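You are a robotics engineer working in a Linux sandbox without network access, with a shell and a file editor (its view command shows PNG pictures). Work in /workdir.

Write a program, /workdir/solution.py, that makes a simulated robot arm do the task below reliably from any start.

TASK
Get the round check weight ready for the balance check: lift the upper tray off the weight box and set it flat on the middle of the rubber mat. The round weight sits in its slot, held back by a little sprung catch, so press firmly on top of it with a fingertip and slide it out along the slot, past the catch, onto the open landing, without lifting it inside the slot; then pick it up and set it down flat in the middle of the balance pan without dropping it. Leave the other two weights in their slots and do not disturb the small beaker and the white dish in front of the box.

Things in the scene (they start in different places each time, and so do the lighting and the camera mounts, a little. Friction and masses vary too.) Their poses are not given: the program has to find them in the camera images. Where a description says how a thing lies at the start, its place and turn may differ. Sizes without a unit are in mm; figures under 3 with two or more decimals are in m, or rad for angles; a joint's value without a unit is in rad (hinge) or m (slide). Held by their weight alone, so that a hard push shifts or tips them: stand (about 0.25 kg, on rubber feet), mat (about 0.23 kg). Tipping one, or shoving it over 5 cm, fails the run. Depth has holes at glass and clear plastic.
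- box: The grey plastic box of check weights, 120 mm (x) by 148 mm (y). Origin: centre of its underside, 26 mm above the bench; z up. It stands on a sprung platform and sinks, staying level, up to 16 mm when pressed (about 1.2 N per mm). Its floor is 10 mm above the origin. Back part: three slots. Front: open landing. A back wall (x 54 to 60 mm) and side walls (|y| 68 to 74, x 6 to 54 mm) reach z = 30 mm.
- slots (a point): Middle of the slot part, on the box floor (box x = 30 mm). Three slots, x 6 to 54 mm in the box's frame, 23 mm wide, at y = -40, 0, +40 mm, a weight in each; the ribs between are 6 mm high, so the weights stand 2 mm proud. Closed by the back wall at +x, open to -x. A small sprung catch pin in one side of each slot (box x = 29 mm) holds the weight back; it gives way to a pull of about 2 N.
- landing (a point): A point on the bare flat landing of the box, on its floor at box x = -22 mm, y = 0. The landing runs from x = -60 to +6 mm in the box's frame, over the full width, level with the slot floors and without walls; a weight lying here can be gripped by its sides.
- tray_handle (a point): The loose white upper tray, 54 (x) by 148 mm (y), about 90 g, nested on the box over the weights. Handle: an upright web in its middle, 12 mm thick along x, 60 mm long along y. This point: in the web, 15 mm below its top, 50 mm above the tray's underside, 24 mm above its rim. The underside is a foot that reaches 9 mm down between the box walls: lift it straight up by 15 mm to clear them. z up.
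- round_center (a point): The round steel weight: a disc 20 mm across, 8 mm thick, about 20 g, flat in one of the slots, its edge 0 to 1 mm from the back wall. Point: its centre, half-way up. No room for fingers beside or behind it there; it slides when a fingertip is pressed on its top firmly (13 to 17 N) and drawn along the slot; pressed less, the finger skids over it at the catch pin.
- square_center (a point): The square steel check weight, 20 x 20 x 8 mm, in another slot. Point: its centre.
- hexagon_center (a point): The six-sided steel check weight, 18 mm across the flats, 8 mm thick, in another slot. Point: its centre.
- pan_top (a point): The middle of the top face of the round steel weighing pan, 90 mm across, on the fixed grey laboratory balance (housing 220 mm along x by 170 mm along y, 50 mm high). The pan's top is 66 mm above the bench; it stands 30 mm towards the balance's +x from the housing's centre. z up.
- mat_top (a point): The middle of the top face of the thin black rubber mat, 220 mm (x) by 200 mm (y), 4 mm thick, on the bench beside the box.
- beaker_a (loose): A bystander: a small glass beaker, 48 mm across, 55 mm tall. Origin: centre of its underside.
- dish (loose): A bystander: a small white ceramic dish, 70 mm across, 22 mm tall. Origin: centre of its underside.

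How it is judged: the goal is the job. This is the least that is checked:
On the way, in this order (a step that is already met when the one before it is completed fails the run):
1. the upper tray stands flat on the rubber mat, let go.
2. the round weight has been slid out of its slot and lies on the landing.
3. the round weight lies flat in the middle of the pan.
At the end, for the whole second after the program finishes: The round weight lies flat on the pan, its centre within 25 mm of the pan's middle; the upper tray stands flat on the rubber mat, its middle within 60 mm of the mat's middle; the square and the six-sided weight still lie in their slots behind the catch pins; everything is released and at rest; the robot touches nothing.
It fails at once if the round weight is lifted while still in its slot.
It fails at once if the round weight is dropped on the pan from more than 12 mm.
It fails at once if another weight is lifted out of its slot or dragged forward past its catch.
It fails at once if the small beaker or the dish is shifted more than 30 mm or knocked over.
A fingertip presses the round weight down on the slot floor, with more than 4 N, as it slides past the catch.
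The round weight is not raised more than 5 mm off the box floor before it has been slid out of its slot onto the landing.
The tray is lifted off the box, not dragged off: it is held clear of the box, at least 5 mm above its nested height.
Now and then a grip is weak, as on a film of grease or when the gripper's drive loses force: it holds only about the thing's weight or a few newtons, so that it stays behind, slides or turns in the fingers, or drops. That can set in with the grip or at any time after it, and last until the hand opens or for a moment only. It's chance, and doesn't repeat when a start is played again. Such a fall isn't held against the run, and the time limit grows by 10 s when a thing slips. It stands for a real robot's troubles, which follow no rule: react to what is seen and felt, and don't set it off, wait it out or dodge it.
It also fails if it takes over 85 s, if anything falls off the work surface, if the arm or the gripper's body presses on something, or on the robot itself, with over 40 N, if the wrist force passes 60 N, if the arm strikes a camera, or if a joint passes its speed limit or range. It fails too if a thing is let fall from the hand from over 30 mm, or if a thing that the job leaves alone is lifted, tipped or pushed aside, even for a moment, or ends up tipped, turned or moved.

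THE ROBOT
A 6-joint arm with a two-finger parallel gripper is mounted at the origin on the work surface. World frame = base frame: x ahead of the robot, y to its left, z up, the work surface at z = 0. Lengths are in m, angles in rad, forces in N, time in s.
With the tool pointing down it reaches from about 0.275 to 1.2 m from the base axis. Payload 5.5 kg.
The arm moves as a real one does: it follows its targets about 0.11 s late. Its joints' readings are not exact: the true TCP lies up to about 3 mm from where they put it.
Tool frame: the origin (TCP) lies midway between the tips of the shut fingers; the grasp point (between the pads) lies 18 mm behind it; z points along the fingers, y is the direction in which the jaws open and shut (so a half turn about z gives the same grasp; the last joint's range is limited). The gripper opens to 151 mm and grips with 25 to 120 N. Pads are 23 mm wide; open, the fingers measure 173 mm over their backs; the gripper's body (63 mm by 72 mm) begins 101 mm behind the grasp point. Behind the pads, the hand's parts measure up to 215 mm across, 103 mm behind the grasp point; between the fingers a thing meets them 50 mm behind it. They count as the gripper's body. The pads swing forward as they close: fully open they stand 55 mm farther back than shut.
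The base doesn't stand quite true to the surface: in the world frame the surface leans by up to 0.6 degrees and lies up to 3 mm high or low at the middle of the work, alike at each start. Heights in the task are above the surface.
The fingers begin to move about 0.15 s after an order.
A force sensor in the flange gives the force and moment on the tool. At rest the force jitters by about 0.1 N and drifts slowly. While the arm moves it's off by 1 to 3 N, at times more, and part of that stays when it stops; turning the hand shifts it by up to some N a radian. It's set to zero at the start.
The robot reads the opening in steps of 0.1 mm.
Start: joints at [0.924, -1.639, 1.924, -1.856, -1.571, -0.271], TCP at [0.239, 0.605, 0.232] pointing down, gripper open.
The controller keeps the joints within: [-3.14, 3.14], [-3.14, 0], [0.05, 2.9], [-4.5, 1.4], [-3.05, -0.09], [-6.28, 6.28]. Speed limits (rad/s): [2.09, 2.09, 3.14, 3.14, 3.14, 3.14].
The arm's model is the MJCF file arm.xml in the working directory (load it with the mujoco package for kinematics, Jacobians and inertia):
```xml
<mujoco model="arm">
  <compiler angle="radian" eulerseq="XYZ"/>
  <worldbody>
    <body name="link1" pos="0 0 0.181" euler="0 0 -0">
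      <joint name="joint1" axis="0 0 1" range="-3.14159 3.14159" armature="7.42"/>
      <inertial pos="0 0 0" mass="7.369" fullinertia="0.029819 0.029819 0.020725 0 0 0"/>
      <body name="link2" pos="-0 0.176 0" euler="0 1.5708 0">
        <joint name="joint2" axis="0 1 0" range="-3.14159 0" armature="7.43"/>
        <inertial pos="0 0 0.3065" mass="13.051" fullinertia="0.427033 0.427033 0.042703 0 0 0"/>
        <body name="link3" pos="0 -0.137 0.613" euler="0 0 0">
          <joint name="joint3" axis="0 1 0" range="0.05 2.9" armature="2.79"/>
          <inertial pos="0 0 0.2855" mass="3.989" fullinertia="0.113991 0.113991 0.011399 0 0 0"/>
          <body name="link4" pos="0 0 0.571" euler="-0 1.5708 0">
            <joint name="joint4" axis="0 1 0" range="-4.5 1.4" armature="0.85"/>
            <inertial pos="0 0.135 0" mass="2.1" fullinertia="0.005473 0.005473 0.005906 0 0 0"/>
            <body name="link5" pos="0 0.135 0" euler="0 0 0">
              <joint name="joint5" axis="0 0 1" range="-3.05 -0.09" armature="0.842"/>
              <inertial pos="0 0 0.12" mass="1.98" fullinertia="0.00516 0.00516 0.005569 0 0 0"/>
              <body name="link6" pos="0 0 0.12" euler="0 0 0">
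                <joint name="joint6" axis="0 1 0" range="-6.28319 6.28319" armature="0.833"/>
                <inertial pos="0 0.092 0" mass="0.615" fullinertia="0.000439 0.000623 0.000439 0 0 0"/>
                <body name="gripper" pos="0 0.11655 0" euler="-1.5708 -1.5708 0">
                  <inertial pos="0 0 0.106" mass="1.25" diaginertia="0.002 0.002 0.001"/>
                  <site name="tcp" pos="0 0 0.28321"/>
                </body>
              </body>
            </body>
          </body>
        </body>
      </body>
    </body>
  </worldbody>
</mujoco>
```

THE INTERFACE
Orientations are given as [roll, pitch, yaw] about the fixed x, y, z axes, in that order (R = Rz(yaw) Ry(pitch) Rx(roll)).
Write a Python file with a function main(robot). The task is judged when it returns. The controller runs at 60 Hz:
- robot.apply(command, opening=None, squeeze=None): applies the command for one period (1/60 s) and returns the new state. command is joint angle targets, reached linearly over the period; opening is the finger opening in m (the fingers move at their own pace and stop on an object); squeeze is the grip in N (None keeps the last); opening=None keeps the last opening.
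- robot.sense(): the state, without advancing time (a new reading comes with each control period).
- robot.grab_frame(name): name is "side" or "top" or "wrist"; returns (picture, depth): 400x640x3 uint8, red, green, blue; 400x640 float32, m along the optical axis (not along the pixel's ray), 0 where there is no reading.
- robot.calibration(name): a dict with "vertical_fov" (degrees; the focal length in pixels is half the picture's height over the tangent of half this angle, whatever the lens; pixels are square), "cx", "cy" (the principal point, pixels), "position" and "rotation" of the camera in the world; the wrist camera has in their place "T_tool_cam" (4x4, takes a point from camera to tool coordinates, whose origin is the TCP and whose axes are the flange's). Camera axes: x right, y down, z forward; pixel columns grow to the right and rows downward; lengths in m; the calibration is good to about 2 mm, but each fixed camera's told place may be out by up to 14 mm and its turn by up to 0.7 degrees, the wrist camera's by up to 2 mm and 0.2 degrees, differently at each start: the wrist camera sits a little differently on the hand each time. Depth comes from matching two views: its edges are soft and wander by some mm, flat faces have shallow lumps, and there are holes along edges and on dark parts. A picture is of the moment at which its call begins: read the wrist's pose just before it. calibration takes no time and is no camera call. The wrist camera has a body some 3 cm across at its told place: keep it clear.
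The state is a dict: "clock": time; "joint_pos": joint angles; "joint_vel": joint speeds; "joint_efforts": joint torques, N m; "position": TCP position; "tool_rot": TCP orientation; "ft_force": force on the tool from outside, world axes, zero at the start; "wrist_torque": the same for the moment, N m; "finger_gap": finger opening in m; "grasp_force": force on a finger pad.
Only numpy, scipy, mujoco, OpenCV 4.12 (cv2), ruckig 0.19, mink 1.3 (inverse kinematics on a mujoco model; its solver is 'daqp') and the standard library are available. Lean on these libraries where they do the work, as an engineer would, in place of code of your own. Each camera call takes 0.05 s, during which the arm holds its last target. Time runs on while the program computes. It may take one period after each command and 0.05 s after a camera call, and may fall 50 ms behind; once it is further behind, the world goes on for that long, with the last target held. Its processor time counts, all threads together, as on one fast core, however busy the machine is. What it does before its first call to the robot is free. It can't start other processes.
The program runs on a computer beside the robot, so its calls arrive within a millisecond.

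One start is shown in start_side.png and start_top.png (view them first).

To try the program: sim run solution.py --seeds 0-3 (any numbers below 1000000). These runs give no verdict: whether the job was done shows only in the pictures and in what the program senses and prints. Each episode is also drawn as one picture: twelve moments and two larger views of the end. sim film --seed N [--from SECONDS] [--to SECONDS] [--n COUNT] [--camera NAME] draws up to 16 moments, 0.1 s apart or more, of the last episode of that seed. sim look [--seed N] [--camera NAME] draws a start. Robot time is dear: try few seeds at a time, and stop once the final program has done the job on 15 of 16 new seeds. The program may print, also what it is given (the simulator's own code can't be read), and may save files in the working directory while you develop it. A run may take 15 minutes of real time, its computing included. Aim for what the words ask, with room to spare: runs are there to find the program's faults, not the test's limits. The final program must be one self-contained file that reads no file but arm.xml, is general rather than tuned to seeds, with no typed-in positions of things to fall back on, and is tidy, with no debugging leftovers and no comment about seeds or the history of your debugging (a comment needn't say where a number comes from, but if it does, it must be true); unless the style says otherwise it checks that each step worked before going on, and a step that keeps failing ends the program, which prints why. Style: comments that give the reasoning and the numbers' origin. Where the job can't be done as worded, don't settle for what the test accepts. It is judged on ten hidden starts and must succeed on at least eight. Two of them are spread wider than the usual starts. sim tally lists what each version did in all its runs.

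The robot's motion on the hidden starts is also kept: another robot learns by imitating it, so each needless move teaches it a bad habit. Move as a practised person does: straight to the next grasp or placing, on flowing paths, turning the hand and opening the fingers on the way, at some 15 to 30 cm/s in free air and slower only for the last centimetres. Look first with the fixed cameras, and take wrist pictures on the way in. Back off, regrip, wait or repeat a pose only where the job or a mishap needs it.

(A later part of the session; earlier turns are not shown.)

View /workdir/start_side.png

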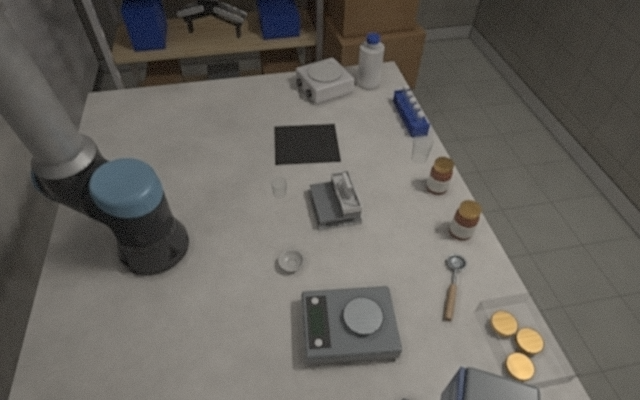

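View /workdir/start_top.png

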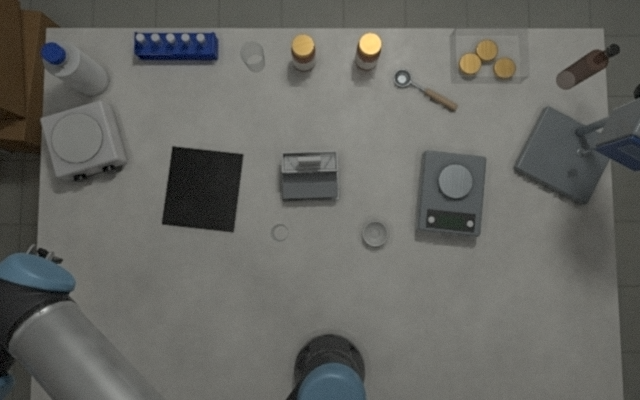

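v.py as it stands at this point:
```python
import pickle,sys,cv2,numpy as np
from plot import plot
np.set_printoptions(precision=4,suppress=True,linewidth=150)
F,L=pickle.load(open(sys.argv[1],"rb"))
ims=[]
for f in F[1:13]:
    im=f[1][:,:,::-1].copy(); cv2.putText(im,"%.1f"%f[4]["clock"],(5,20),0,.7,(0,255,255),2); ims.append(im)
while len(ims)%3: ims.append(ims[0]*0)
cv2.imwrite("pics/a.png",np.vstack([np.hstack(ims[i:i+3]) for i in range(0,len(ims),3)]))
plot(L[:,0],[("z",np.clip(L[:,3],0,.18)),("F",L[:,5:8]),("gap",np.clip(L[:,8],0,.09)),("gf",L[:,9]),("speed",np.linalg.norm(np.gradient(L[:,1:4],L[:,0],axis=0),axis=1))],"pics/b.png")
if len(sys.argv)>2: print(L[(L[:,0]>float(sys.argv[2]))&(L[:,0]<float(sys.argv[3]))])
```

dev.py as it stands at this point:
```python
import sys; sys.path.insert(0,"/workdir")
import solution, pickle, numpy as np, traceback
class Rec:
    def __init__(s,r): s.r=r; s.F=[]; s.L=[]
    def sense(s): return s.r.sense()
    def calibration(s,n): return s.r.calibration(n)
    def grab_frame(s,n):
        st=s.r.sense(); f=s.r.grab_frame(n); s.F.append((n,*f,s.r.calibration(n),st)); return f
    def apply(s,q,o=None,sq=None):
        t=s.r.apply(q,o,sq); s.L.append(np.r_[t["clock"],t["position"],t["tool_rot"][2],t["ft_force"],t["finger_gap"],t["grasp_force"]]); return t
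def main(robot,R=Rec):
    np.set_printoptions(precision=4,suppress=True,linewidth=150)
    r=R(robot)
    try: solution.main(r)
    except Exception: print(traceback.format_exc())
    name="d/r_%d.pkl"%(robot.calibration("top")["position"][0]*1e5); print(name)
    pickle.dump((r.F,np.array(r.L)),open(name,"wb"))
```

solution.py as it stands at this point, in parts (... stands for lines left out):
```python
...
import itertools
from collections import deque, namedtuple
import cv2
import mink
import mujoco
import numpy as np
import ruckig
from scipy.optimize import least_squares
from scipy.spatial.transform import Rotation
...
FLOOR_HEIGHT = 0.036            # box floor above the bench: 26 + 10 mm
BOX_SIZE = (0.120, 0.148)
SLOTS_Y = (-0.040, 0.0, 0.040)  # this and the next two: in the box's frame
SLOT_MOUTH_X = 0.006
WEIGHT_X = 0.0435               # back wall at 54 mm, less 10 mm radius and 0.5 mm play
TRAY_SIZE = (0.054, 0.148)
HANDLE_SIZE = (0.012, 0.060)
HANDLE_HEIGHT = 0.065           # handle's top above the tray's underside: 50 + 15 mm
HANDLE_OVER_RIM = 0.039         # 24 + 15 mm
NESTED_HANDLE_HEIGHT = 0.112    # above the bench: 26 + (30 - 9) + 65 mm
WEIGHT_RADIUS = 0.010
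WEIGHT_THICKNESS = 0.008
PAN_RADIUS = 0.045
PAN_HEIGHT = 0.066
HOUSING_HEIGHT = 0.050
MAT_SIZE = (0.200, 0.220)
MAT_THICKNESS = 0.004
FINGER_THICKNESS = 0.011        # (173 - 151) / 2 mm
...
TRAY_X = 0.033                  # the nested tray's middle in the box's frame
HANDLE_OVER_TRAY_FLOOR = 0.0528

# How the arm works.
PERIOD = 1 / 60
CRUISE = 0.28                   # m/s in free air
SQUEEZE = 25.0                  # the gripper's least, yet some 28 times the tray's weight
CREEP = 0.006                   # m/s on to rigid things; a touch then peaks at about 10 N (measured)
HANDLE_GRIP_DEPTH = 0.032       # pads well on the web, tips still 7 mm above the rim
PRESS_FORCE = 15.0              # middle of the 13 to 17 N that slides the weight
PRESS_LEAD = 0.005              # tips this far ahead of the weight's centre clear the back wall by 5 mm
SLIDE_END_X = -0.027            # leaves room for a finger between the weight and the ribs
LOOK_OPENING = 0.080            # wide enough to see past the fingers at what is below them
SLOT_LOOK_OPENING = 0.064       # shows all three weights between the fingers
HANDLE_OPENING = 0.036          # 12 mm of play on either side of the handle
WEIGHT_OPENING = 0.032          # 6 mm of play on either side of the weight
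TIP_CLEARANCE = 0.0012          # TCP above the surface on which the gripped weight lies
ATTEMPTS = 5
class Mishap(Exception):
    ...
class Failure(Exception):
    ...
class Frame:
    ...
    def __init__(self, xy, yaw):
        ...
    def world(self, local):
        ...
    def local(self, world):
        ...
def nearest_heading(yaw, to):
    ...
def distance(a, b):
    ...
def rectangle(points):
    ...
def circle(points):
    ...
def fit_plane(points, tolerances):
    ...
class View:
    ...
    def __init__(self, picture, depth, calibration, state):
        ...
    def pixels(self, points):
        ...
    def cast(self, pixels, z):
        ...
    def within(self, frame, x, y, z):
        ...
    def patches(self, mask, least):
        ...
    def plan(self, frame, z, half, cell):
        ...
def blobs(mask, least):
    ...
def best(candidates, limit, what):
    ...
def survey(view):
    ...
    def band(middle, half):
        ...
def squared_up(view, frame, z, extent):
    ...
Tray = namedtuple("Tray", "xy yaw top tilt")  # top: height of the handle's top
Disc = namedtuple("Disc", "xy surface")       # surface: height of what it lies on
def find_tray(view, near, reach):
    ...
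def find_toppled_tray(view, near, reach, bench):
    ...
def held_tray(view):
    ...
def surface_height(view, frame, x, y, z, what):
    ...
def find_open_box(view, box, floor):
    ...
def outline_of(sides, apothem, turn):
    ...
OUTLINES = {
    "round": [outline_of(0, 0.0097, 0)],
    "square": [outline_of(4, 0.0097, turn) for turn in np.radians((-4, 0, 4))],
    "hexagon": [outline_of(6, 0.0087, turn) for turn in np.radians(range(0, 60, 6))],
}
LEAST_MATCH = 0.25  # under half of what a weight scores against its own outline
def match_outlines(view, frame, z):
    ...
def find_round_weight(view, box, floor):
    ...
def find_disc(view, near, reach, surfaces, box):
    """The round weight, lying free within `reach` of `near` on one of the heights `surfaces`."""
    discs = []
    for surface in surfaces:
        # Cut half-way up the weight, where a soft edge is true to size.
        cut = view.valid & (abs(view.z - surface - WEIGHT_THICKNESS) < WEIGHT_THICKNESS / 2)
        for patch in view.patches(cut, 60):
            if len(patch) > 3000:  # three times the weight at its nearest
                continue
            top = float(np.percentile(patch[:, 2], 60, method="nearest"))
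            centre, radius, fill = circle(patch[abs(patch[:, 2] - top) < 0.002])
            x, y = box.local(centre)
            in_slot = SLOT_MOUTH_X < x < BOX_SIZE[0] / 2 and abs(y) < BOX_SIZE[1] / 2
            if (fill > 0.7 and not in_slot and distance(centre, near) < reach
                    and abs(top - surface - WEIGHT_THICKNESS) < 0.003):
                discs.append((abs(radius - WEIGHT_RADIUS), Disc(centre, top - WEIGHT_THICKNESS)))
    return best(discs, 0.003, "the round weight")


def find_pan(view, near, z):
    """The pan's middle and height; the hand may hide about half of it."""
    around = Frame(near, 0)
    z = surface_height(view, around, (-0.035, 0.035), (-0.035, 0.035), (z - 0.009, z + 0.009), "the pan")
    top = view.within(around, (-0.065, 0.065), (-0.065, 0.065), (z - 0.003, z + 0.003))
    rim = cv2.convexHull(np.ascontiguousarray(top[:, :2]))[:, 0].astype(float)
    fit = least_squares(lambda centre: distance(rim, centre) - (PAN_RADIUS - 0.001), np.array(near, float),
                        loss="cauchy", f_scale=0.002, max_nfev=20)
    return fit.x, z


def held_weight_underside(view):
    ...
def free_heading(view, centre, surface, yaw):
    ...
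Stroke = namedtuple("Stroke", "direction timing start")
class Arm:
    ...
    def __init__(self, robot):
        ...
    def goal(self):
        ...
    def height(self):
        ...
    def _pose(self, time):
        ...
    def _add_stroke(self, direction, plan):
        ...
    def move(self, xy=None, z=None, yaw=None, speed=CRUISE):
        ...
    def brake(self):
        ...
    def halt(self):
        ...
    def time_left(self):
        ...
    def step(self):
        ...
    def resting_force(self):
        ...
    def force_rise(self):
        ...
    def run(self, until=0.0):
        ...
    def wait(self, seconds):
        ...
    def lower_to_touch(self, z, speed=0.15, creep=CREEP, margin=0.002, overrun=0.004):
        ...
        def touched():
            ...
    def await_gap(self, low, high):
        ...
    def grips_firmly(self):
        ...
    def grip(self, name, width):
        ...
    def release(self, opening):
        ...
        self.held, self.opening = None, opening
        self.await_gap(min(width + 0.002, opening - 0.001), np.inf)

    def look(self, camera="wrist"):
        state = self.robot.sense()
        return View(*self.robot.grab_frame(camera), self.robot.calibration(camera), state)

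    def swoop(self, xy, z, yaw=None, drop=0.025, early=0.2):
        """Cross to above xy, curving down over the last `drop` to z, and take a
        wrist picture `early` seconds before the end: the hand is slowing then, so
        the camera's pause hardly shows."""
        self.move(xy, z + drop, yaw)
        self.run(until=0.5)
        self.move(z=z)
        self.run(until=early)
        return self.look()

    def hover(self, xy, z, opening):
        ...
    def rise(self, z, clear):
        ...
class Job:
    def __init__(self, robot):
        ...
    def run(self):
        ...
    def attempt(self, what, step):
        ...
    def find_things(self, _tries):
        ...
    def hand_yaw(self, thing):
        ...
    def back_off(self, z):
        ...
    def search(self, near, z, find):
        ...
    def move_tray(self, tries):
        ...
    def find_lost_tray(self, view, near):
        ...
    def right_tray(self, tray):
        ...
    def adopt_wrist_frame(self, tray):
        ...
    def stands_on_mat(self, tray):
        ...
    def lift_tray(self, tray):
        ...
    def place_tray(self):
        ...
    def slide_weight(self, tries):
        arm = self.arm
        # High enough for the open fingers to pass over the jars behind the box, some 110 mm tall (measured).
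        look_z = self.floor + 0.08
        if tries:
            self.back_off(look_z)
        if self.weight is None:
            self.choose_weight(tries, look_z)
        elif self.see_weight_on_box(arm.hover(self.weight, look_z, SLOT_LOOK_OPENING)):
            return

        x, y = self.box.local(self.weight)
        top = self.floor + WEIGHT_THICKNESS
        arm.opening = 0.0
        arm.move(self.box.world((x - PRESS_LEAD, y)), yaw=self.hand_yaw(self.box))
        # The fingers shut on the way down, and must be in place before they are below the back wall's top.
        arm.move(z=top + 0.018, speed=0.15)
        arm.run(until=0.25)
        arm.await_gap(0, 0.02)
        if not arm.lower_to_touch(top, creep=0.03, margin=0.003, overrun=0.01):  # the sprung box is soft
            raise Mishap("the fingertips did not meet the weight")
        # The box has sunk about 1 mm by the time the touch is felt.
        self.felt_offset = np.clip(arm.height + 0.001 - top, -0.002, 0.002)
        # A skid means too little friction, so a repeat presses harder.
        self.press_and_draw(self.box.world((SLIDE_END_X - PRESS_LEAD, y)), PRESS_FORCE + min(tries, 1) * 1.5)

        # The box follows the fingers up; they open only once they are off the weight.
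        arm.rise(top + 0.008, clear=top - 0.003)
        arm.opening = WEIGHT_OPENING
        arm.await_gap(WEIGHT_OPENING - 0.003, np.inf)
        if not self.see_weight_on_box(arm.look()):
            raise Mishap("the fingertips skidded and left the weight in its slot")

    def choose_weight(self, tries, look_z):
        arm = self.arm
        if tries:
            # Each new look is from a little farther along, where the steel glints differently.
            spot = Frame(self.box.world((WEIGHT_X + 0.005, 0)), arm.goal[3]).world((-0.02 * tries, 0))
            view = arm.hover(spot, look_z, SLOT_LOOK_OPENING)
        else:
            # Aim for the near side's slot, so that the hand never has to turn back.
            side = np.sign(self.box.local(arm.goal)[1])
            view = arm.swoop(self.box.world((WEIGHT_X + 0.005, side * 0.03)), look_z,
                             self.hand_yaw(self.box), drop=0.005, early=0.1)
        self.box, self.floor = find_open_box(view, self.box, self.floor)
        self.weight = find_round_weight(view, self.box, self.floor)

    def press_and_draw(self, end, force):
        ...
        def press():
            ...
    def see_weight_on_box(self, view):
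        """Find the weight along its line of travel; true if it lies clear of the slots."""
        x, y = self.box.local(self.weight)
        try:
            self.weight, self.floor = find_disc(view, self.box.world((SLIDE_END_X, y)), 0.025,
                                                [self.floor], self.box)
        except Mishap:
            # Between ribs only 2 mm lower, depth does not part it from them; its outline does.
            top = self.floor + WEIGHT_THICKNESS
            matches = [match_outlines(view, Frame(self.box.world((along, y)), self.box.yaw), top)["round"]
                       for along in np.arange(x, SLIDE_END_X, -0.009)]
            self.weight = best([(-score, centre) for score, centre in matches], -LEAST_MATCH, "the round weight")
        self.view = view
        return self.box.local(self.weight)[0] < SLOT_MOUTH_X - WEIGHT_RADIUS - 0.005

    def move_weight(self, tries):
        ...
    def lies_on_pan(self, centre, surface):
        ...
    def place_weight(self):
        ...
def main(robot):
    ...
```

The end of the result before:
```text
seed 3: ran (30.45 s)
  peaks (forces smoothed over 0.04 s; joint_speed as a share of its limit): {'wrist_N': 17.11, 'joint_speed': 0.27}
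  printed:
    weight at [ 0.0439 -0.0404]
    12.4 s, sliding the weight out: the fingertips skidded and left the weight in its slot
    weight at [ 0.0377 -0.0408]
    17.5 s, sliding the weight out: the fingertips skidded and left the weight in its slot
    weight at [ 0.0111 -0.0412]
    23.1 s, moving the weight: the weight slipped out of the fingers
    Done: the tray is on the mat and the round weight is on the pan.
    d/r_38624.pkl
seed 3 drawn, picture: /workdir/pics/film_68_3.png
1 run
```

```bash
cd /workdir; python v.py d/r_38624.pkl 22.3 23.15 | cut -c1-100 | awk 'NR%2==0'; sim run solution.py --seeds 1000-1007
```

```text
 [22.3333  0.5546 -0.0556  0.046   1.6162 -1.2884  0.9472 -0.0607  0.032   0.    ]
 [22.3667  0.5547 -0.0555  0.0441  1.6162 -0.8748  0.2521 -0.7801  0.032   0.    ]
 [22.4     0.5548 -0.0555  0.0427  1.6162 -1.5307  0.4236 -1.5459  0.032   0.    ]
 [22.4333  0.5548 -0.0554  0.0416  1.6162 -1.3016  0.314  -0.9974  0.032   0.    ]
 [22.4667  0.5548 -0.0554  0.0411  1.6162 -1.2606  0.2523 -0.7607  0.032   0.    ]
 [22.5     0.5548 -0.0554  0.0408  1.6162 -0.9583 -0.0722 -0.7042  0.032   0.    ]
 [22.5333  0.5548 -0.0554  0.0407  1.6162 -0.7578 -0.2963 -0.707   0.032   0.    ]
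 [22.5667  0.5549 -0.0554  0.0407  1.6162 -1.0771  0.0608 -0.2907  0.032   0.    ]
 [22.6     0.5549 -0.0555  0.0406  1.6162 -1.0494 -0.1773 -0.3238  0.0282  0.    ]
 [22.6333  0.555  -0.0555  0.0407  1.6162 -0.8871 -0.063  -0.3833  0.0231  0.    ]
 [22.6667  0.555  -0.0555  0.0407  1.6162 -1.4812  0.0574  2.3094  0.0179 14.6441]
 [22.7     0.555  -0.0555  0.0407  1.6162 -1.797   0.2615  1.9965  0.0167 26.1983]
 [22.7333  0.5551 -0.0555  0.0408  1.6162 -1.5439  0.1948  1.9817  0.0167 26.1985]
 [22.7667  0.5551 -0.0555  0.0408  1.6162 -1.3279  0.2183  1.7006  0.0167 26.1961]
 [22.8     0.5551 -0.0555  0.0409  1.6162 -1.1093  0.0794  1.3815  0.0167 26.1793]
 [22.8333  0.555  -0.0555  0.0411  1.6162 -0.5711  0.0032 -0.6902  0.0167 25.985 ]
 [22.8667  0.5549 -0.0555  0.0416  1.6162 -0.7281  0.218  -2.0309  0.0167 25.9219]
 [22.9     0.5548 -0.0554  0.0427  1.6162 -0.9345  0.2958 -1.9987  0.0167 25.9122]
 [22.9333  0.5547 -0.0554  0.0445  1.6162  0.1432 -0.334  -2.2653  0.0181 13.9845]
 [22.9667  0.5546 -0.0553  0.0471  1.6162  0.0145 -0.0359 -2.0452  0.0192  5.3636]
 [23.      0.5546 -0.0553  0.0506  1.6162 -0.189  -0.2911 -2.9091  0.0198  0.8138]
 [23.0333  0.5546 -0.0553  0.0548  1.6162  0.2061 -0.3565 -1.4315  0.0198  0.    ]
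 [23.0667  0.5547 -0.0554  0.0596  1.6162 -0.4225  1.0473 -2.4693  0.0166  0.    ]
 [23.1     0.5548 -0.0554  0.0648  1.6162 -1.5963  0.615  -1.8092  0.0089  0.    ]
 [23.1333  0.5549 -0.0554  0.0701  1.6162 -0.7773  0.3255 -0.734   0.0015  0.    ]]
seed 1000: ran (21.42 s)
  peaks (forces smoothed over 0.04 s; joint_speed as a share of its limit): {'wrist_N': 15.88, 'joint_speed': 0.31}
  printed:
    12.9 s, sliding the weight out: cannot see the round weight
    Done: the tray is on the mat and the round weight is on the pan.
seed 1001: ran (18.27 s)
  peaks (forces smoothed over 0.04 s; joint_speed as a share of its limit): {'wrist_N': 15.99, 'joint_speed': 0.26}
  printed:
    Done: the tray is on the mat and the round weight is on the pan.
seed 1002: ran (19.33 s)
  peaks (forces smoothed over 0.04 s; joint_speed as a share of its limit): {'wrist_N': 15.87, 'joint_speed': 0.32}
  printed:
    Done: the tray is on the mat and the round weight is on the pan.
seed 1003: ran (19.57 s)
  peaks (forces smoothed over 0.04 s; joint_speed as a share of its limit): {'wrist_N': 15.98, 'joint_speed': 0.26}
  printed:
    Done: the tray is on the mat and the round weight is on the pan.
seed 1004: ran (21.48 s)
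  peaks (forces smoothed over 0.04 s; joint_speed as a share of its limit): {'wrist_N': 15.76, 'joint_speed': 0.29}
  printed:
    13.8 s, moving the weight: the weight slipped out of the fingers
    Done: the tray is on the mat and the round weight is on the pan.
seed 1005: ran (18.63 s)
  peaks (forces smoothed over 0.04 s; joint_speed as a share of its limit): {'wrist_N': 16.34, 'joint_speed': 0.28}
  printed:
    Done: the tray is on the mat and the round weight is on the pan.
seed 1006: ran (18.67 s)
  peaks (forces smoothed over 0.04 s; joint_speed as a share of its limit): {'wrist_N': 15.65, 'joint_speed': 0.28}
  printed:
    Done: the tray is on the mat and the round weight is on the pan.
seed 1007: ran (20.58 s)
  peaks (forces smoothed over 0.04 s; joint_speed as a share of its limit): {'wrist_N': 15.7, 'joint_speed': 0.25}
  printed:
    12.8 s, sliding the weight out: the fingertips skidded and left the weight in its slot
    Done: the tray is on the mat and the round weight is on the pan.
seed 1000 drawn, picture: /workdir/pics/film_76_1000.png
seed 1001 drawn, picture: /workdir/pics/film_76_1001.png
seed 1002 drawn, picture: /workdir/pics/film_76_1002.png
seed 1003 drawn, picture: /workdir/pics/film_76_1003.png
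seed 1004 drawn, picture: /workdir/pics/film_76_1004.png
seed 1005 drawn, picture: /workdir/pics/film_76_1005.png
seed 1006 drawn, picture: /workdir/pics/film_76_1006.png
seed 1007 drawn, picture: /workdir/pics/film_76_1007.png
8 run
```

```bash
cd /workdir; mkdir -p old; cp d/r_*.pkl old/; sim run dev.py --seeds 1000,1007 | grep -v peaks
cat > t6.py <<'E'
from solution import *
import pickle,glob,os
np.set_printoptions(precision=4,suppress=True,linewidth=170)
O=[]
for fn in sorted(glob.glob("d/r_*.pkl"),key=os.path.getmtime)[::-1][:5]:
    F,L=pickle.load(open(fn,"rb"))
    f=[f for f in F if .027<f[4]["finger_gap"]<.033][0]; v=View(*f[1:]); fl=np.median(v.within(v.hand,(.015,.03),(-.02,.02),(.02,.05))[:,2])
    print(fn,f[4]["finger_gap"],v.tcp[2]-fl)
    cut=v.valid&(abs(v.z-fl-.008)<.004)
    for p in v.patches(cut,60):
        if distance(p.mean(0),v.tcp)<.03:
            top=np.percentile(p[:,2],60); print("  ",len(p),top-fl,circle(p[abs(p[:,2]-top)<.002]))
    h=cv2.applyColorMap(np.clip((v.z-fl+.002)/.025*255,0,255).astype(np.uint8),cv2.COLORMAP_TURBO); h[~v.valid]=0
    O.append(cv2.resize(np.vstack([f[1][180:260,255:345,::-1],h[180:260,255:345]]),None,fx=4,fy=4,interpolation=0))
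cv2.imwrite("pics/a.png",np.hstack(O))
E
python t6.py
```

View /workdir/pics/a.png

```text
seed 1000: ran (21.42 s)
  printed:
    12.9 s, sliding the weight out: cannot see the round weight
    Done: the tray is on the mat and the round weight is on the pan.
    d/r_36657.pkl
seed 1007: ran (20.58 s)
  printed:
    12.8 s, sliding the weight out: the fingertips skidded and left the weight in its slot
    Done: the tray is on the mat and the round weight is on the pan.
    d/r_34720.pkl
seed 1000 drawn, picture: /workdir/pics/film_78_1000.png
seed 1007 drawn, picture: /workdir/pics/film_78_1007.png
2 run
d/r_34720.pkl 0.030255999999999998 0.016037761800517074
   578 0.007902481 (array([0.5642, 0.0997]), 0.012120306015014648, 0.6661582413744366)
d/r_36657.pkl 0.030255999999999998 0.016536128499823832
   631 0.007883832 (array([ 0.4503, -0.0895]), 0.015662792205810547, 0.5209520801075301)
d/r_38624.pkl 0.030255999999999998 0.0161737818921908
d/r_36144.pkl 0.030255999999999998 0.014429640288507461
   587 0.008023109 (array([0.5043, 0.1296]), 0.011876012802124023, 0.6952746993207609)
d/r_36399.pkl 0.030255999999999998 0.016086898564347682
   617 0.00794879 (array([ 0.6296, -0.0467]), 0.011276872634887695, 0.7745844792626079)
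```

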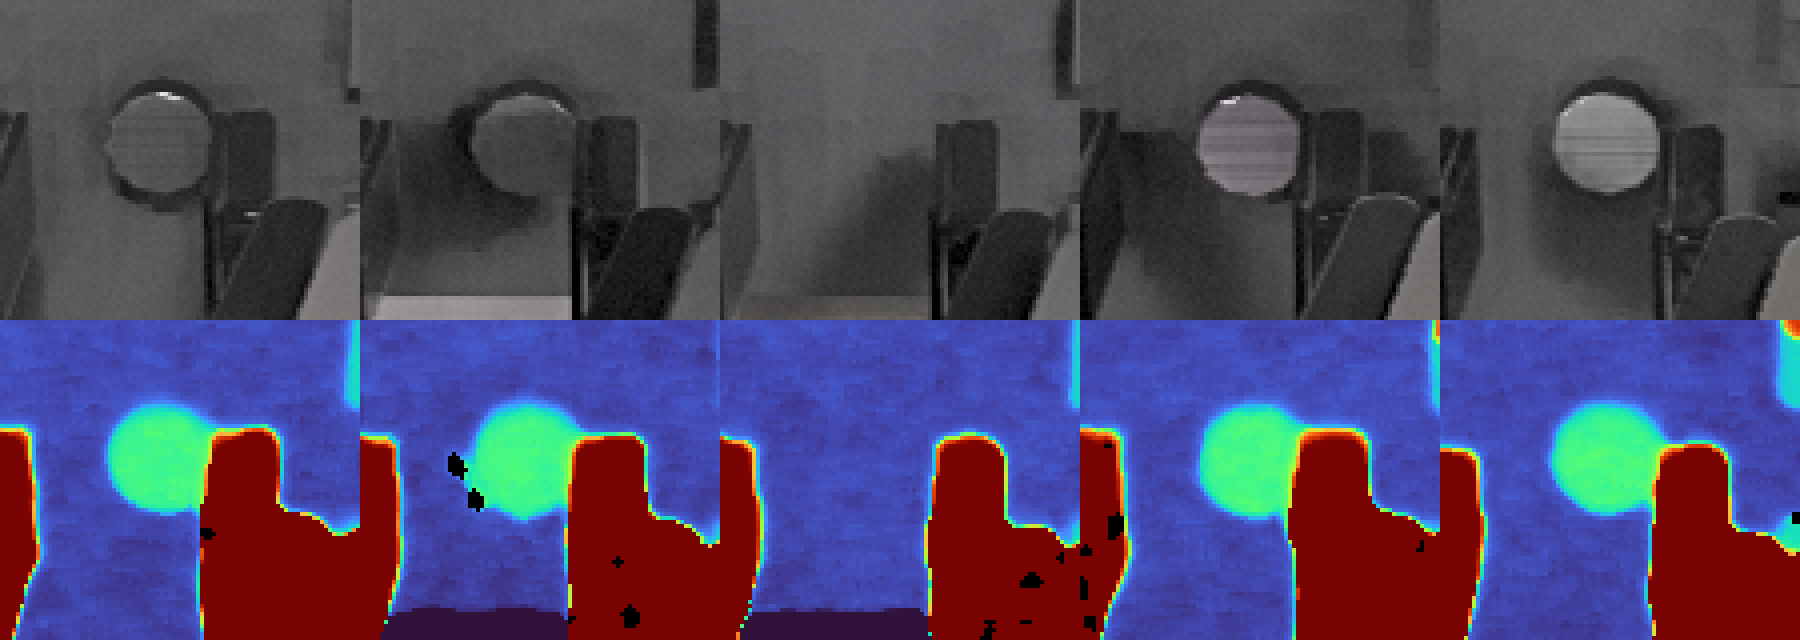

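```bash
cd /workdir; python - <<'E'
s=open("solution.py").read()
def R(a,b):
    global s
    assert s.count(a)==1,(s.count(a),a)
    s=s.replace(a,b)
def B(a,b,new):
    global s
    i=s.index(a); j=s.index(b,i); s=s[:i]+new+s[j:]
R('''        # Cut half-way up the weight, where a soft edge is true to size.
        cut = view.valid & (abs(view.z - surface - WEIGHT_THICKNESS) < WEIGHT_THICKNESS / 2)
''','''        # Cut half-way up the weight, where a soft edge is true to size, and rub out
        # the thin fringes that the edges of taller things, such as a finger, leave in the cut.
        cut = view.valid & (abs(view.z - surface - WEIGHT_THICKNESS) < WEIGHT_THICKNESS / 2)
        cut = cv2.morphologyEx(cut.astype(np.uint8), cv2.MORPH_OPEN,
                               cv2.getStructuringElement(cv2.MORPH_ELLIPSE, (7, 7)))
''')
R('''        # The box follows the fingers up; they open only once they are off the weight.
        arm.rise(top + 0.008, clear=top - 0.003)
''','''        # The box follows the fingers up; only once they are off the weight do they open and centre on it.
        arm.rise(top + 0.008, clear=top - 0.003)
        arm.move(self.box.world((SLIDE_END_X, y)))
''')
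B("            # Between ribs only 2 mm","        self.view = view\n        return","            self.weight = find_disc_in_slot(view, self.box, self.floor, y)\n")
R("        x, y = self.box.local(self.weight)\n        try:","        y = self.box.local(self.weight)[1]\n        try:")
R('''def find_pan(''','''def find_disc_in_slot(view, box, floor, y):
    """Centre of the round weight anywhere along its slot at y. Depth does not part it
    from ribs only 2 mm lower, so it is found by outline and confirmed by height."""
    top = floor + WEIGHT_THICKNESS
    discs = []
    for x in np.arange(WEIGHT_X, SLIDE_END_X, -0.008):
        score, centre = match_outlines(view, Frame(box.world((x, y)), box.yaw), top)["round"]
        face = view.within(Frame(centre, 0), (-0.005, 0.005), (-0.005, 0.005), (top - 0.0015, top + 0.0015))
        if len(face) > 60:  # half of what that square shows from the highest look
            discs.append((-score, centre))
    return best(discs, -LEAST_MATCH, "the round weight")


def find_pan(''')
open("solution.py","w").write(s)
E
cat > t7.py <<'E'
from solution import *
import pickle,glob,time
np.set_printoptions(precision=4,suppress=True,linewidth=170)
for fn in sorted(glob.glob("d/r_*.pkl")):
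    F,L=pickle.load(open(fn,"rb")); V=[View(*f[1:]) for f in F]
    b,m,p=survey(V[0]); tr=find_tray(V[1],b.world((.033,0)),.06); yaw=nearest_heading(tr.yaw,b.yaw); box=Frame(Frame(tr.xy,yaw).world((-.033,0)),yaw)
    be=tr.top-.112; fl=be+.036; out=[]
    for i,v in enumerate(V[1:],1):
        try: c,z=find_disc(v,v.tcp,.4,(be-.003,be,be+.003,fl,be+.05,be+.063,be+.068),box); out.append("%d:%s z%.0f"%(i,(box.local(c)*1e3).round(1),(z-be)*1e3))
        except Mishap: pass
        if "38624" in fn and 5<=i<=10:
            try: t=time.time(); c=find_disc_in_slot(v,box,fl,-.0404); print(" slot",i,box.local(c),len(v.within(Frame(c,0),(-.005,.005),(-.005,.005),(fl+.0065,fl+.0095))),time.time()-t)
            except Mishap as e: print(" slot",i,e)
    print(fn,len(V),*out)
E
python t7.py
```

```text
d/r_34720.pkl 10 6:[-27.    0.9] z36 7:[-27.4   0.8] z36 9:[-91.3 316.6] z69
d/r_35349.pkl 12 9:[-24.4  -0.1] z36 11:[-80.3 273.5] z67
d/r_35831.pkl 14 1:[ 185.8 -171. ] z-5 5:[  81.3 -148.9] z65 9:[-25.   39.9] z36 11:[-183.5  224. ] z68 13:[-204.2  250. ] z68
d/r_36144.pkl 9 6:[-25.   41.2] z36 8:[  58.6 -440.1] z61
d/r_36399.pkl 12 6:[-24.3  40.2] z37 7:[ -16.  -130.5] z-2 8:[ -16.2 -131.2] z-2 9:[ -16.6 -130.9] z-2 11:[ -11.4 -297.7] z63
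d/r_36657.pkl 10 6:[-26.9 -41.5] z36 7:[-26.  -40.8] z36 9:[-105.6  397.7] z70
d/r_37179.pkl 10 6:[-24.6   2. ] z36 7:[-25.3   1.1] z36 9:[-88.9 329.1] z69
 slot 5 [ 0.0443 -0.04  ] 121 0.041558027267456055
 slot 6 [ 0.0379 -0.0408] 186 0.04180788993835449
 slot 7 [ 0.0383 -0.0404] 132 0.04125809669494629
 slot 8 [ 0.0111 -0.0412] 185 0.04153323173522949
 slot 9 [ 0.0115 -0.0412] 123 0.04013848304748535
 slot 10 [-0.0253 -0.0416] 187 0.0406033992767334
d/r_38624.pkl 14 10:[-25.4 -42.2] z36 11:[-28.  -42.1] z36 13:[-45.9 404.6] z69
```

```bash
cd /workdir; python - <<'E'
s=open("solution.py").read()
a=s.index("            if (fill > 0.7 and not in_slot"); b=s.index('    return best(discs, 0.003')
s=s[:a]+'''            if fill < 0.7 or in_slot or distance(centre, near) > reach:
                continue
            # It must stand its own thickness above a surface that shows round it.
            under = top - WEIGHT_THICKNESS
            beside = view.within(Frame(centre, 0), (-0.018, 0.018), (-0.018, 0.018), (under - 0.0015, under + 0.0015))
            if abs(under - surface) < 0.003 and len(beside) > len(patch) / 2:
                discs.append((abs(radius - WEIGHT_RADIUS), Disc(centre, under)))
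'''+s[b:]
s=s.replace('''            beside = view.within(Frame(centre, 0), (-0.018, 0.018), (-0.018, 0.018), (under - 0.0015, under + 0.0015))''','''            beside = view.within(Frame(centre, 0), (-0.02, 0.02), (-0.02, 0.02), (under - 0.002, under + 0.002))''')
open("solution.py","w").write(s)
E
python t7.py | grep -v slot
python - <<'E'
from solution import *
import pickle
F,L=pickle.load(open("d/r_35831.pkl","rb")); v=View(*F[1][1:])
b,m,p=survey(View(*F[0][1:]))
try: d=find_disc(v,v.tcp,.4,(-.001,.002,.005),b); print(d,v.pixels(np.r_[d.xy,d.surface+.008]))
except Mishap as e: print(e)
E
```

```text
d/r_34720.pkl 10 6:[-27.    0.9] z36 7:[-27.4   0.8] z36 9:[-91.3 316.6] z69
d/r_35349.pkl 12 9:[-24.4  -0.1] z36 11:[-80.3 273.5] z67
d/r_35831.pkl 14 9:[-25.   39.9] z36 11:[-183.5  224. ] z68 13:[-204.2  250. ] z68
d/r_36144.pkl 9 6:[-25.   41.2] z36 8:[  58.6 -440.1] z61
d/r_36399.pkl 12 6:[-24.3  40.2] z37 7:[ -16.  -130.5] z-2 8:[ -16.2 -131.2] z-2 9:[ -16.6 -130.9] z-2 11:[ -11.4 -297.7] z63
d/r_36657.pkl 10 6:[-26.9 -41.5] z36 7:[-26.  -40.8] z36 9:[-105.6  397.7] z70
d/r_37179.pkl 10 6:[-24.6   2. ] z36 7:[-25.3   1.1] z36 9:[-88.9 329.1] z69
d/r_38624.pkl 14 10:[-25.4 -42.2] z36 11:[-28.  -42.1] z36 13:[-45.9 404.6] z69
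cannot see the round weight
```

```bash
cd /workdir; sim run solution.py --seeds 2000-2007 | grep -v drawn
```

```text
seed 2000: ran (19.35 s)
  peaks (forces smoothed over 0.04 s; joint_speed as a share of its limit): {'wrist_N': 15.5, 'joint_speed': 0.27}
  printed:
    Done: the tray is on the mat and the round weight is on the pan.
seed 2001: ran (18.85 s)
  peaks (forces smoothed over 0.04 s; joint_speed as a share of its limit): {'wrist_N': 15.55, 'joint_speed': 0.27}
  printed:
    Done: the tray is on the mat and the round weight is on the pan.
seed 2002: ran (20.97 s)
  peaks (forces smoothed over 0.04 s; joint_speed as a share of its limit): {'wrist_N': 15.91, 'joint_speed': 0.25}
  printed:
    4.4 s, moving the tray: the tray is slipping in the fingers
    Done: the tray is on the mat and the round weight is on the pan.
seed 2003: ran (17.88 s)
  peaks (forces smoothed over 0.04 s; joint_speed as a share of its limit): {'wrist_N': 15.73, 'joint_speed': 0.29}
  printed:
    Done: the tray is on the mat and the round weight is on the pan.
seed 2004: ran (18.9 s)
  peaks (forces smoothed over 0.04 s; joint_speed as a share of its limit): {'wrist_N': 16.07, 'joint_speed': 0.26}
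  printed:
    Done: the tray is on the mat and the round weight is on the pan.
seed 2005: ran (22.78 s)
  peaks (forces smoothed over 0.04 s; joint_speed as a share of its limit): {'wrist_N': 15.61, 'joint_speed': 0.26}
  printed:
    5.8 s, moving the tray: the tray is slipping in the fingers
    Done: the tray is on the mat and the round weight is on the pan.
seed 2006: ran (19.0 s)
  peaks (forces smoothed over 0.04 s; joint_speed as a share of its limit): {'wrist_N': 15.62, 'joint_speed': 0.27}
  printed:
    Done: the tray is on the mat and the round weight is on the pan.
seed 2007: ran (18.62 s)
  peaks (forces smoothed over 0.04 s; joint_speed as a share of its limit): {'wrist_N': 15.59, 'joint_speed': 0.29}
  printed:
    Done: the tray is on the mat and the round weight is on the pan.
8 run
```

```bash
cd /workdir; cat > dev2.py <<'E'
import sys; sys.path.insert(0,"/workdir")
import dev, solution as S
h=S.held_tray
def ht(v): r=h(v); print("hang %.4f droop %.4f"%(v.tcp[2]-r[0],r[1])); return r
S.held_tray=ht
main=dev.main
E
sim film --seed 2005 --from 3.5 --to 7 --n 12 --camera wrist; sim run dev2.py --seeds 2002,2005 | grep -v drawn; ls -t pics | head -4
```

```text
picture: /workdir/pics/part_0_2005.png
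seed 2002: ran (20.97 s)
  peaks (forces smoothed over 0.04 s; joint_speed as a share of its limit): {'wrist_N': 15.92, 'joint_speed': 0.25}
  printed:
    hang 0.0472 droop 0.0000
    4.4 s, moving the tray: the tray is slipping in the fingers
    hang 0.0331 droop 0.0000
    hang 0.0330 droop 0.0000
    Done: the tray is on the mat and the round weight is on the pan.
    d/r_36038.pkl
seed 2005: ran (18.97 s)
  peaks (forces smoothed over 0.04 s; joint_speed as a share of its limit): {'wrist_N': 16.06, 'joint_speed': 0.26}
  printed:
    hang 0.0331 droop 0.0000
    hang 0.0331 droop 0.0000
    Done: the tray is on the mat and the round weight is on the pan.
    d/r_36778.pkl
2 run
film_88_2005.png
film_88_2002.png
part_0_2005.png
film_86_2007.png
```

```bash
cd /workdir; python v.py d/r_36038.pkl
```

View /workdir/pics/b.png

View /workdir/pics/a.png

View /workdir/pics/part_0_2005.png

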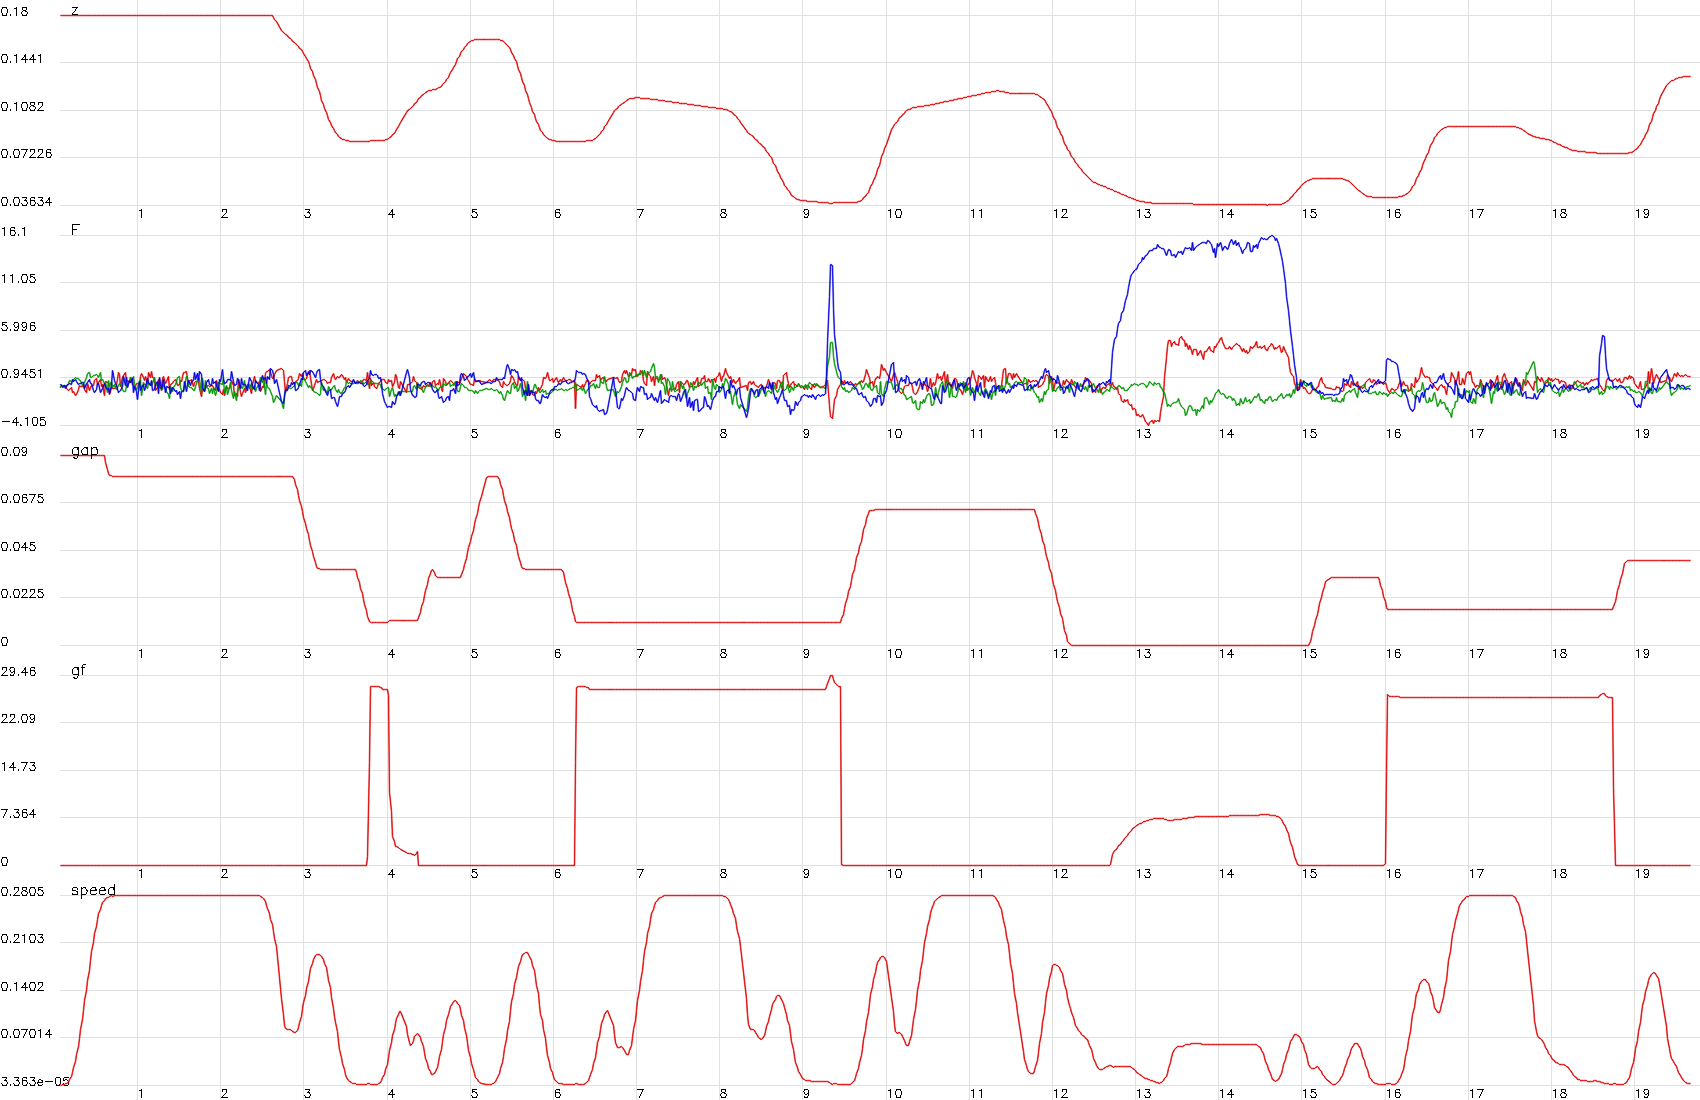

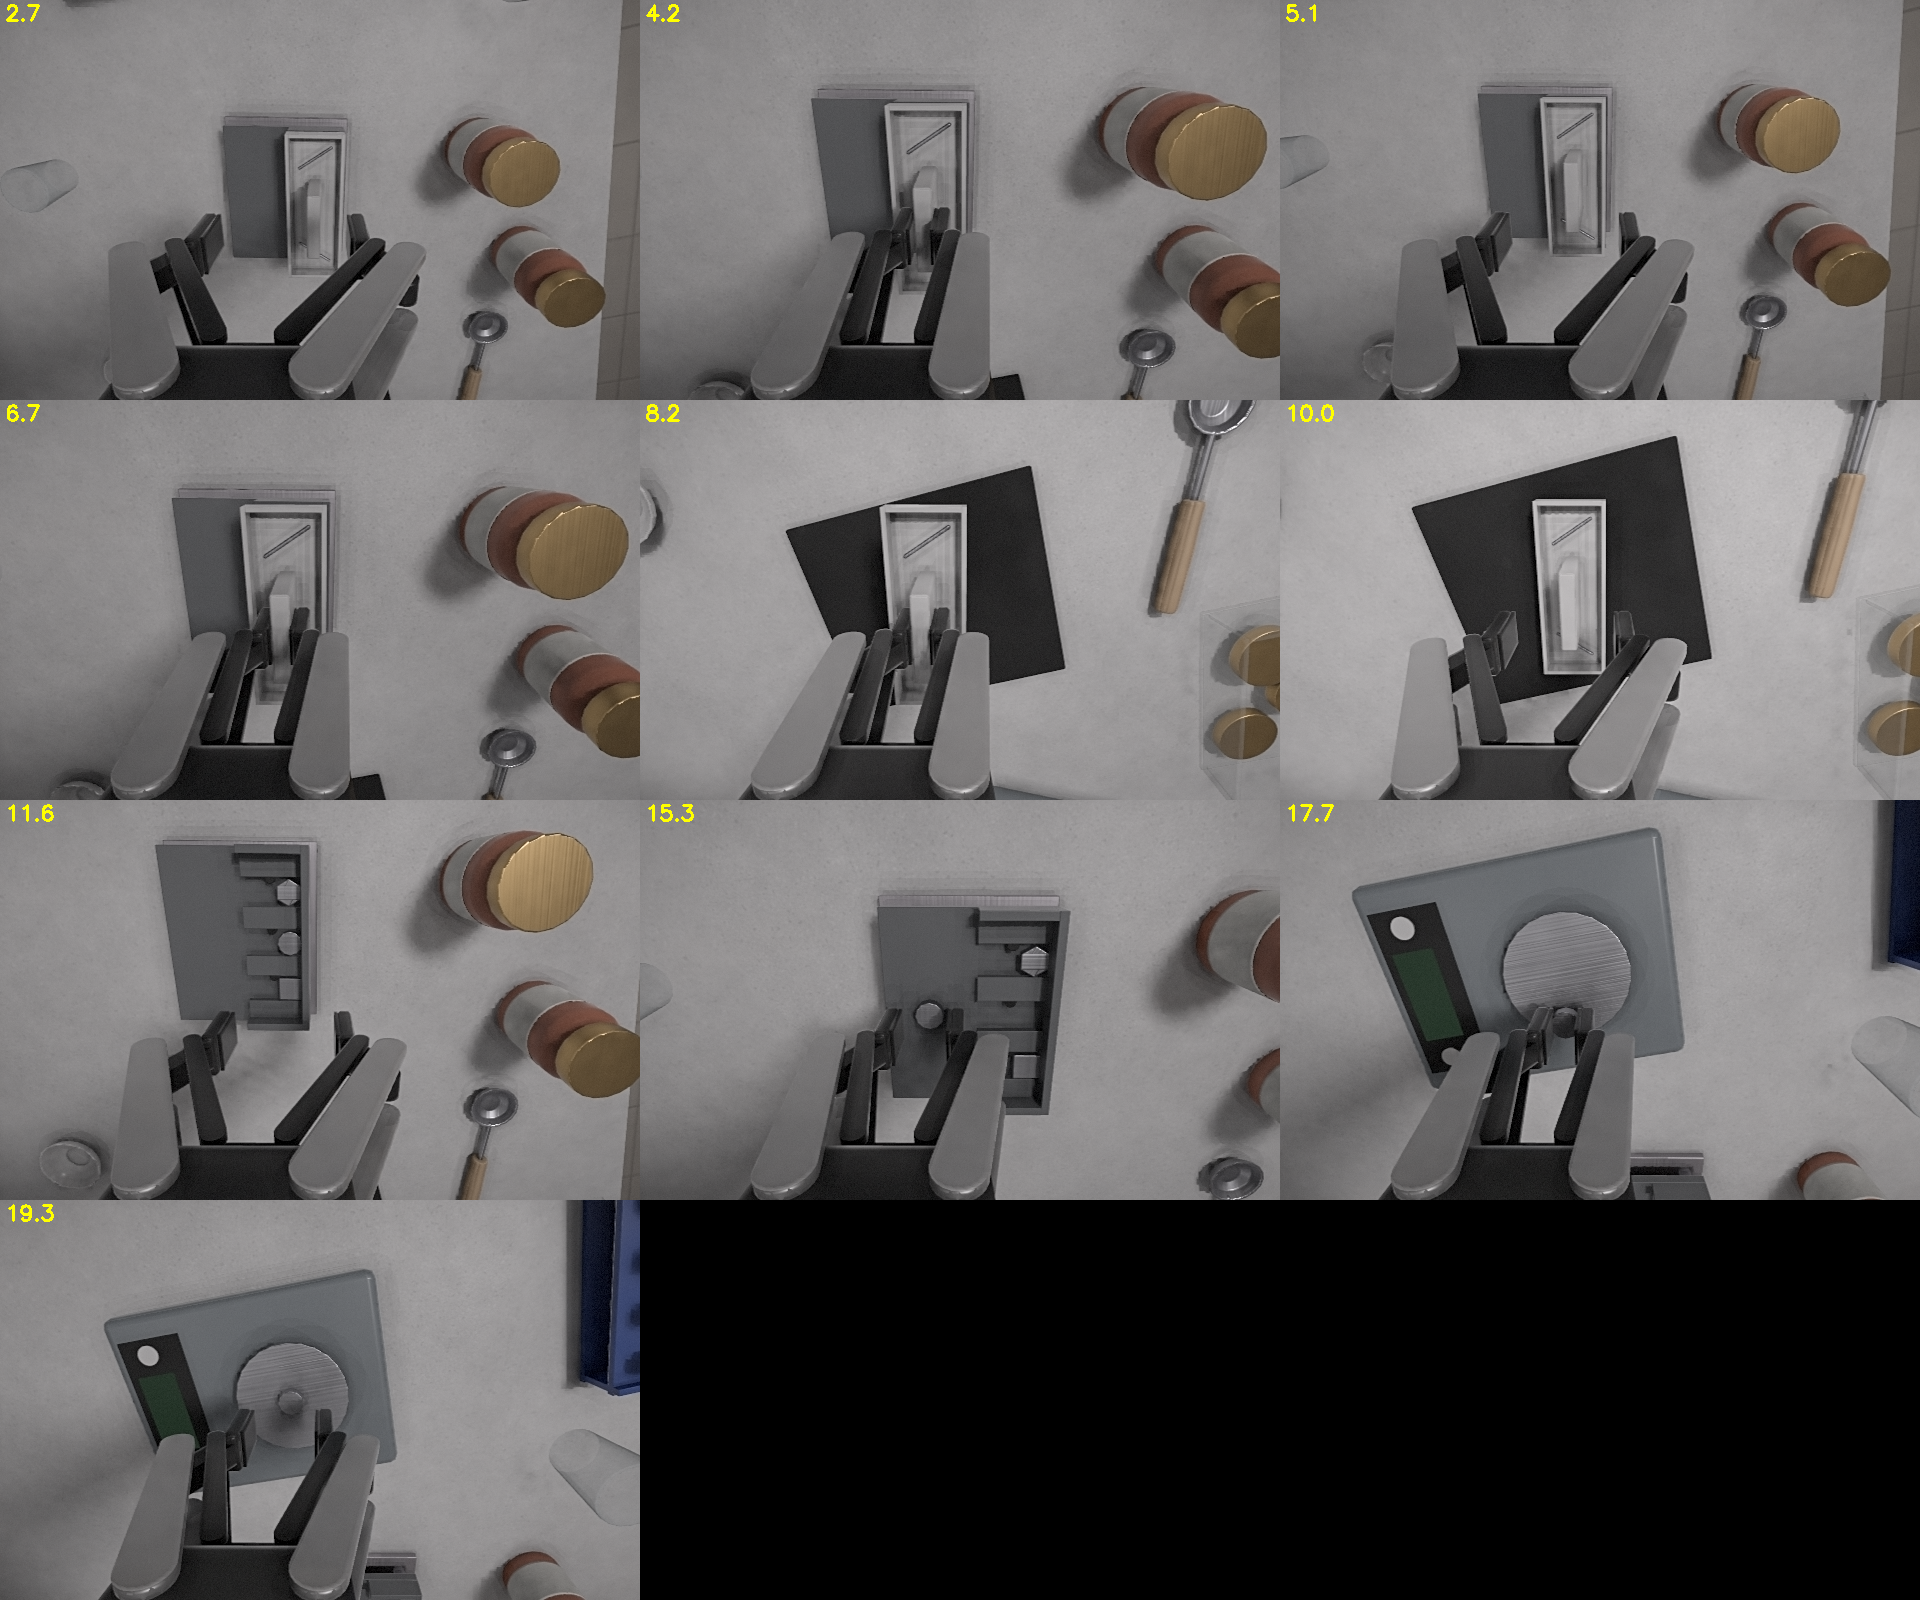

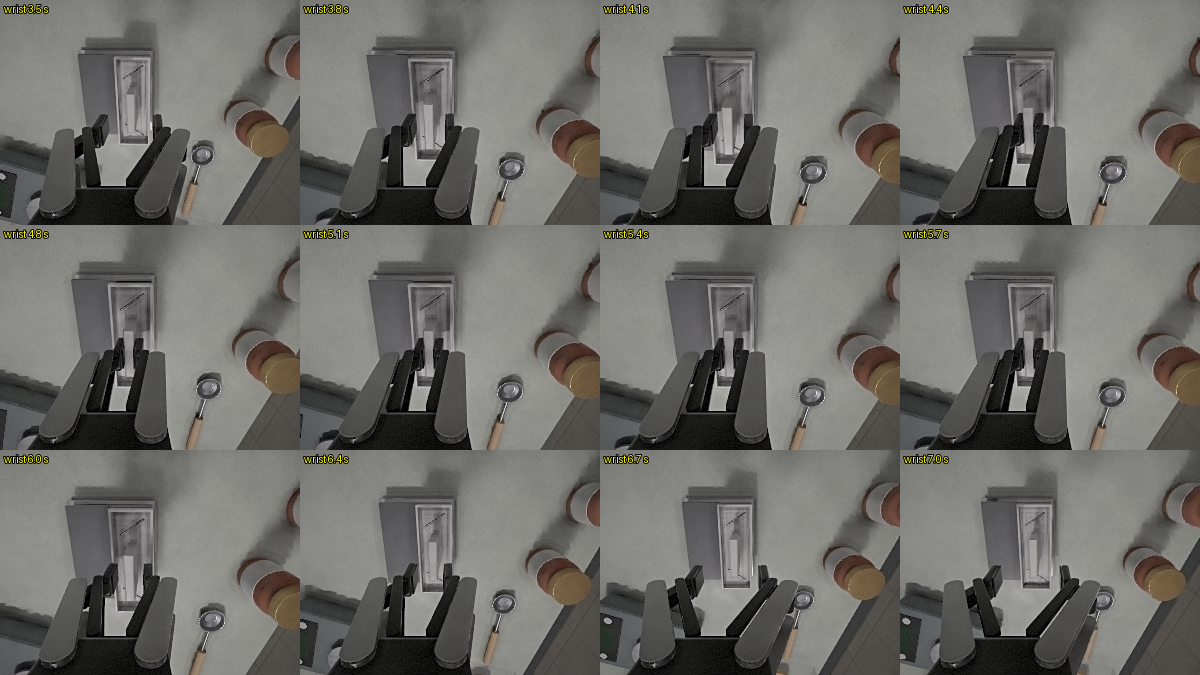

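```bash
cd /workdir; python - <<'E'
s=open("solution.py").read()
def R(a,b):
    global s
    assert s.count(a)==1,(s.count(a),a)
    s=s.replace(a,b)
R(", drop=0.005, early=0.1)",", drop=0.01)")
R(", drop=0.025, early=0.2):",", drop=0.025):")
R('''        wrist picture `early` seconds before the end: the hand is slowing then, so
        the camera's pause hardly shows."""''','''        wrist picture as the hand slows, so that the camera's pause hardly shows."""''')
R("until=early","until=0.2")
R("a touch then peaks at about 10 N (measured)","a touch then peaks at some 5 to 13 N (measured)")
open("solution.py","w").write(s)
E
python -m pyflakes solution.py 2>/dev/null; grep -n "DBG\|seed" solution.py; sim run solution.py --seeds 3000-3007 | grep -v drawn
```

```text
seed 3000: ran (18.8 s)
  peaks (forces smoothed over 0.04 s; joint_speed as a share of its limit): {'wrist_N': 15.48, 'joint_speed': 0.27}
  printed:
    Done: the tray is on the mat and the round weight is on the pan.
seed 3001: ran (19.2 s)
  peaks (forces smoothed over 0.04 s; joint_speed as a share of its limit): {'wrist_N': 17.54, 'joint_speed': 0.24}
  printed:
    9.3 s, sliding the weight out: cannot tell which weight is the round one
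    Done: the tray is on the mat and the round weight is on the pan.
seed 3002: ran (18.22 s)
  peaks (forces smoothed over 0.04 s; joint_speed as a share of its limit): {'wrist_N': 15.87, 'joint_speed': 0.25}
  printed:
    Done: the tray is on the mat and the round weight is on the pan.
seed 3003: ran (18.8 s)
  peaks (forces smoothed over 0.04 s; joint_speed as a share of its limit): {'wrist_N': 15.72, 'joint_speed': 0.29}
  printed:
    Done: the tray is on the mat and the round weight is on the pan.
seed 3004: ran (18.4 s)
  peaks (forces smoothed over 0.04 s; joint_speed as a share of its limit): {'wrist_N': 16.98, 'joint_speed': 0.29}
  printed:
    8.9 s, sliding the weight out: cannot tell which weight is the round one
    Done: the tray is on the mat and the round weight is on the pan.
seed 3005: ran (18.23 s)
  peaks (forces smoothed over 0.04 s; joint_speed as a share of its limit): {'wrist_N': 15.64, 'joint_speed': 0.33}
  printed:
    Done: the tray is on the mat and the round weight is on the pan.
seed 3006: ran (19.03 s)
  peaks (forces smoothed over 0.04 s; joint_speed as a share of its limit): {'wrist_N': 15.77, 'joint_speed': 0.26}
  printed:
    Done: the tray is on the mat and the round weight is on the pan.
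seed 3007: ran (18.95 s)
  peaks (forces smoothed over 0.04 s; joint_speed as a share of its limit): {'wrist_N': 15.43, 'joint_speed': 0.28}
  printed:
    Done: the tray is on the mat and the round weight is on the pan.
8 run
```

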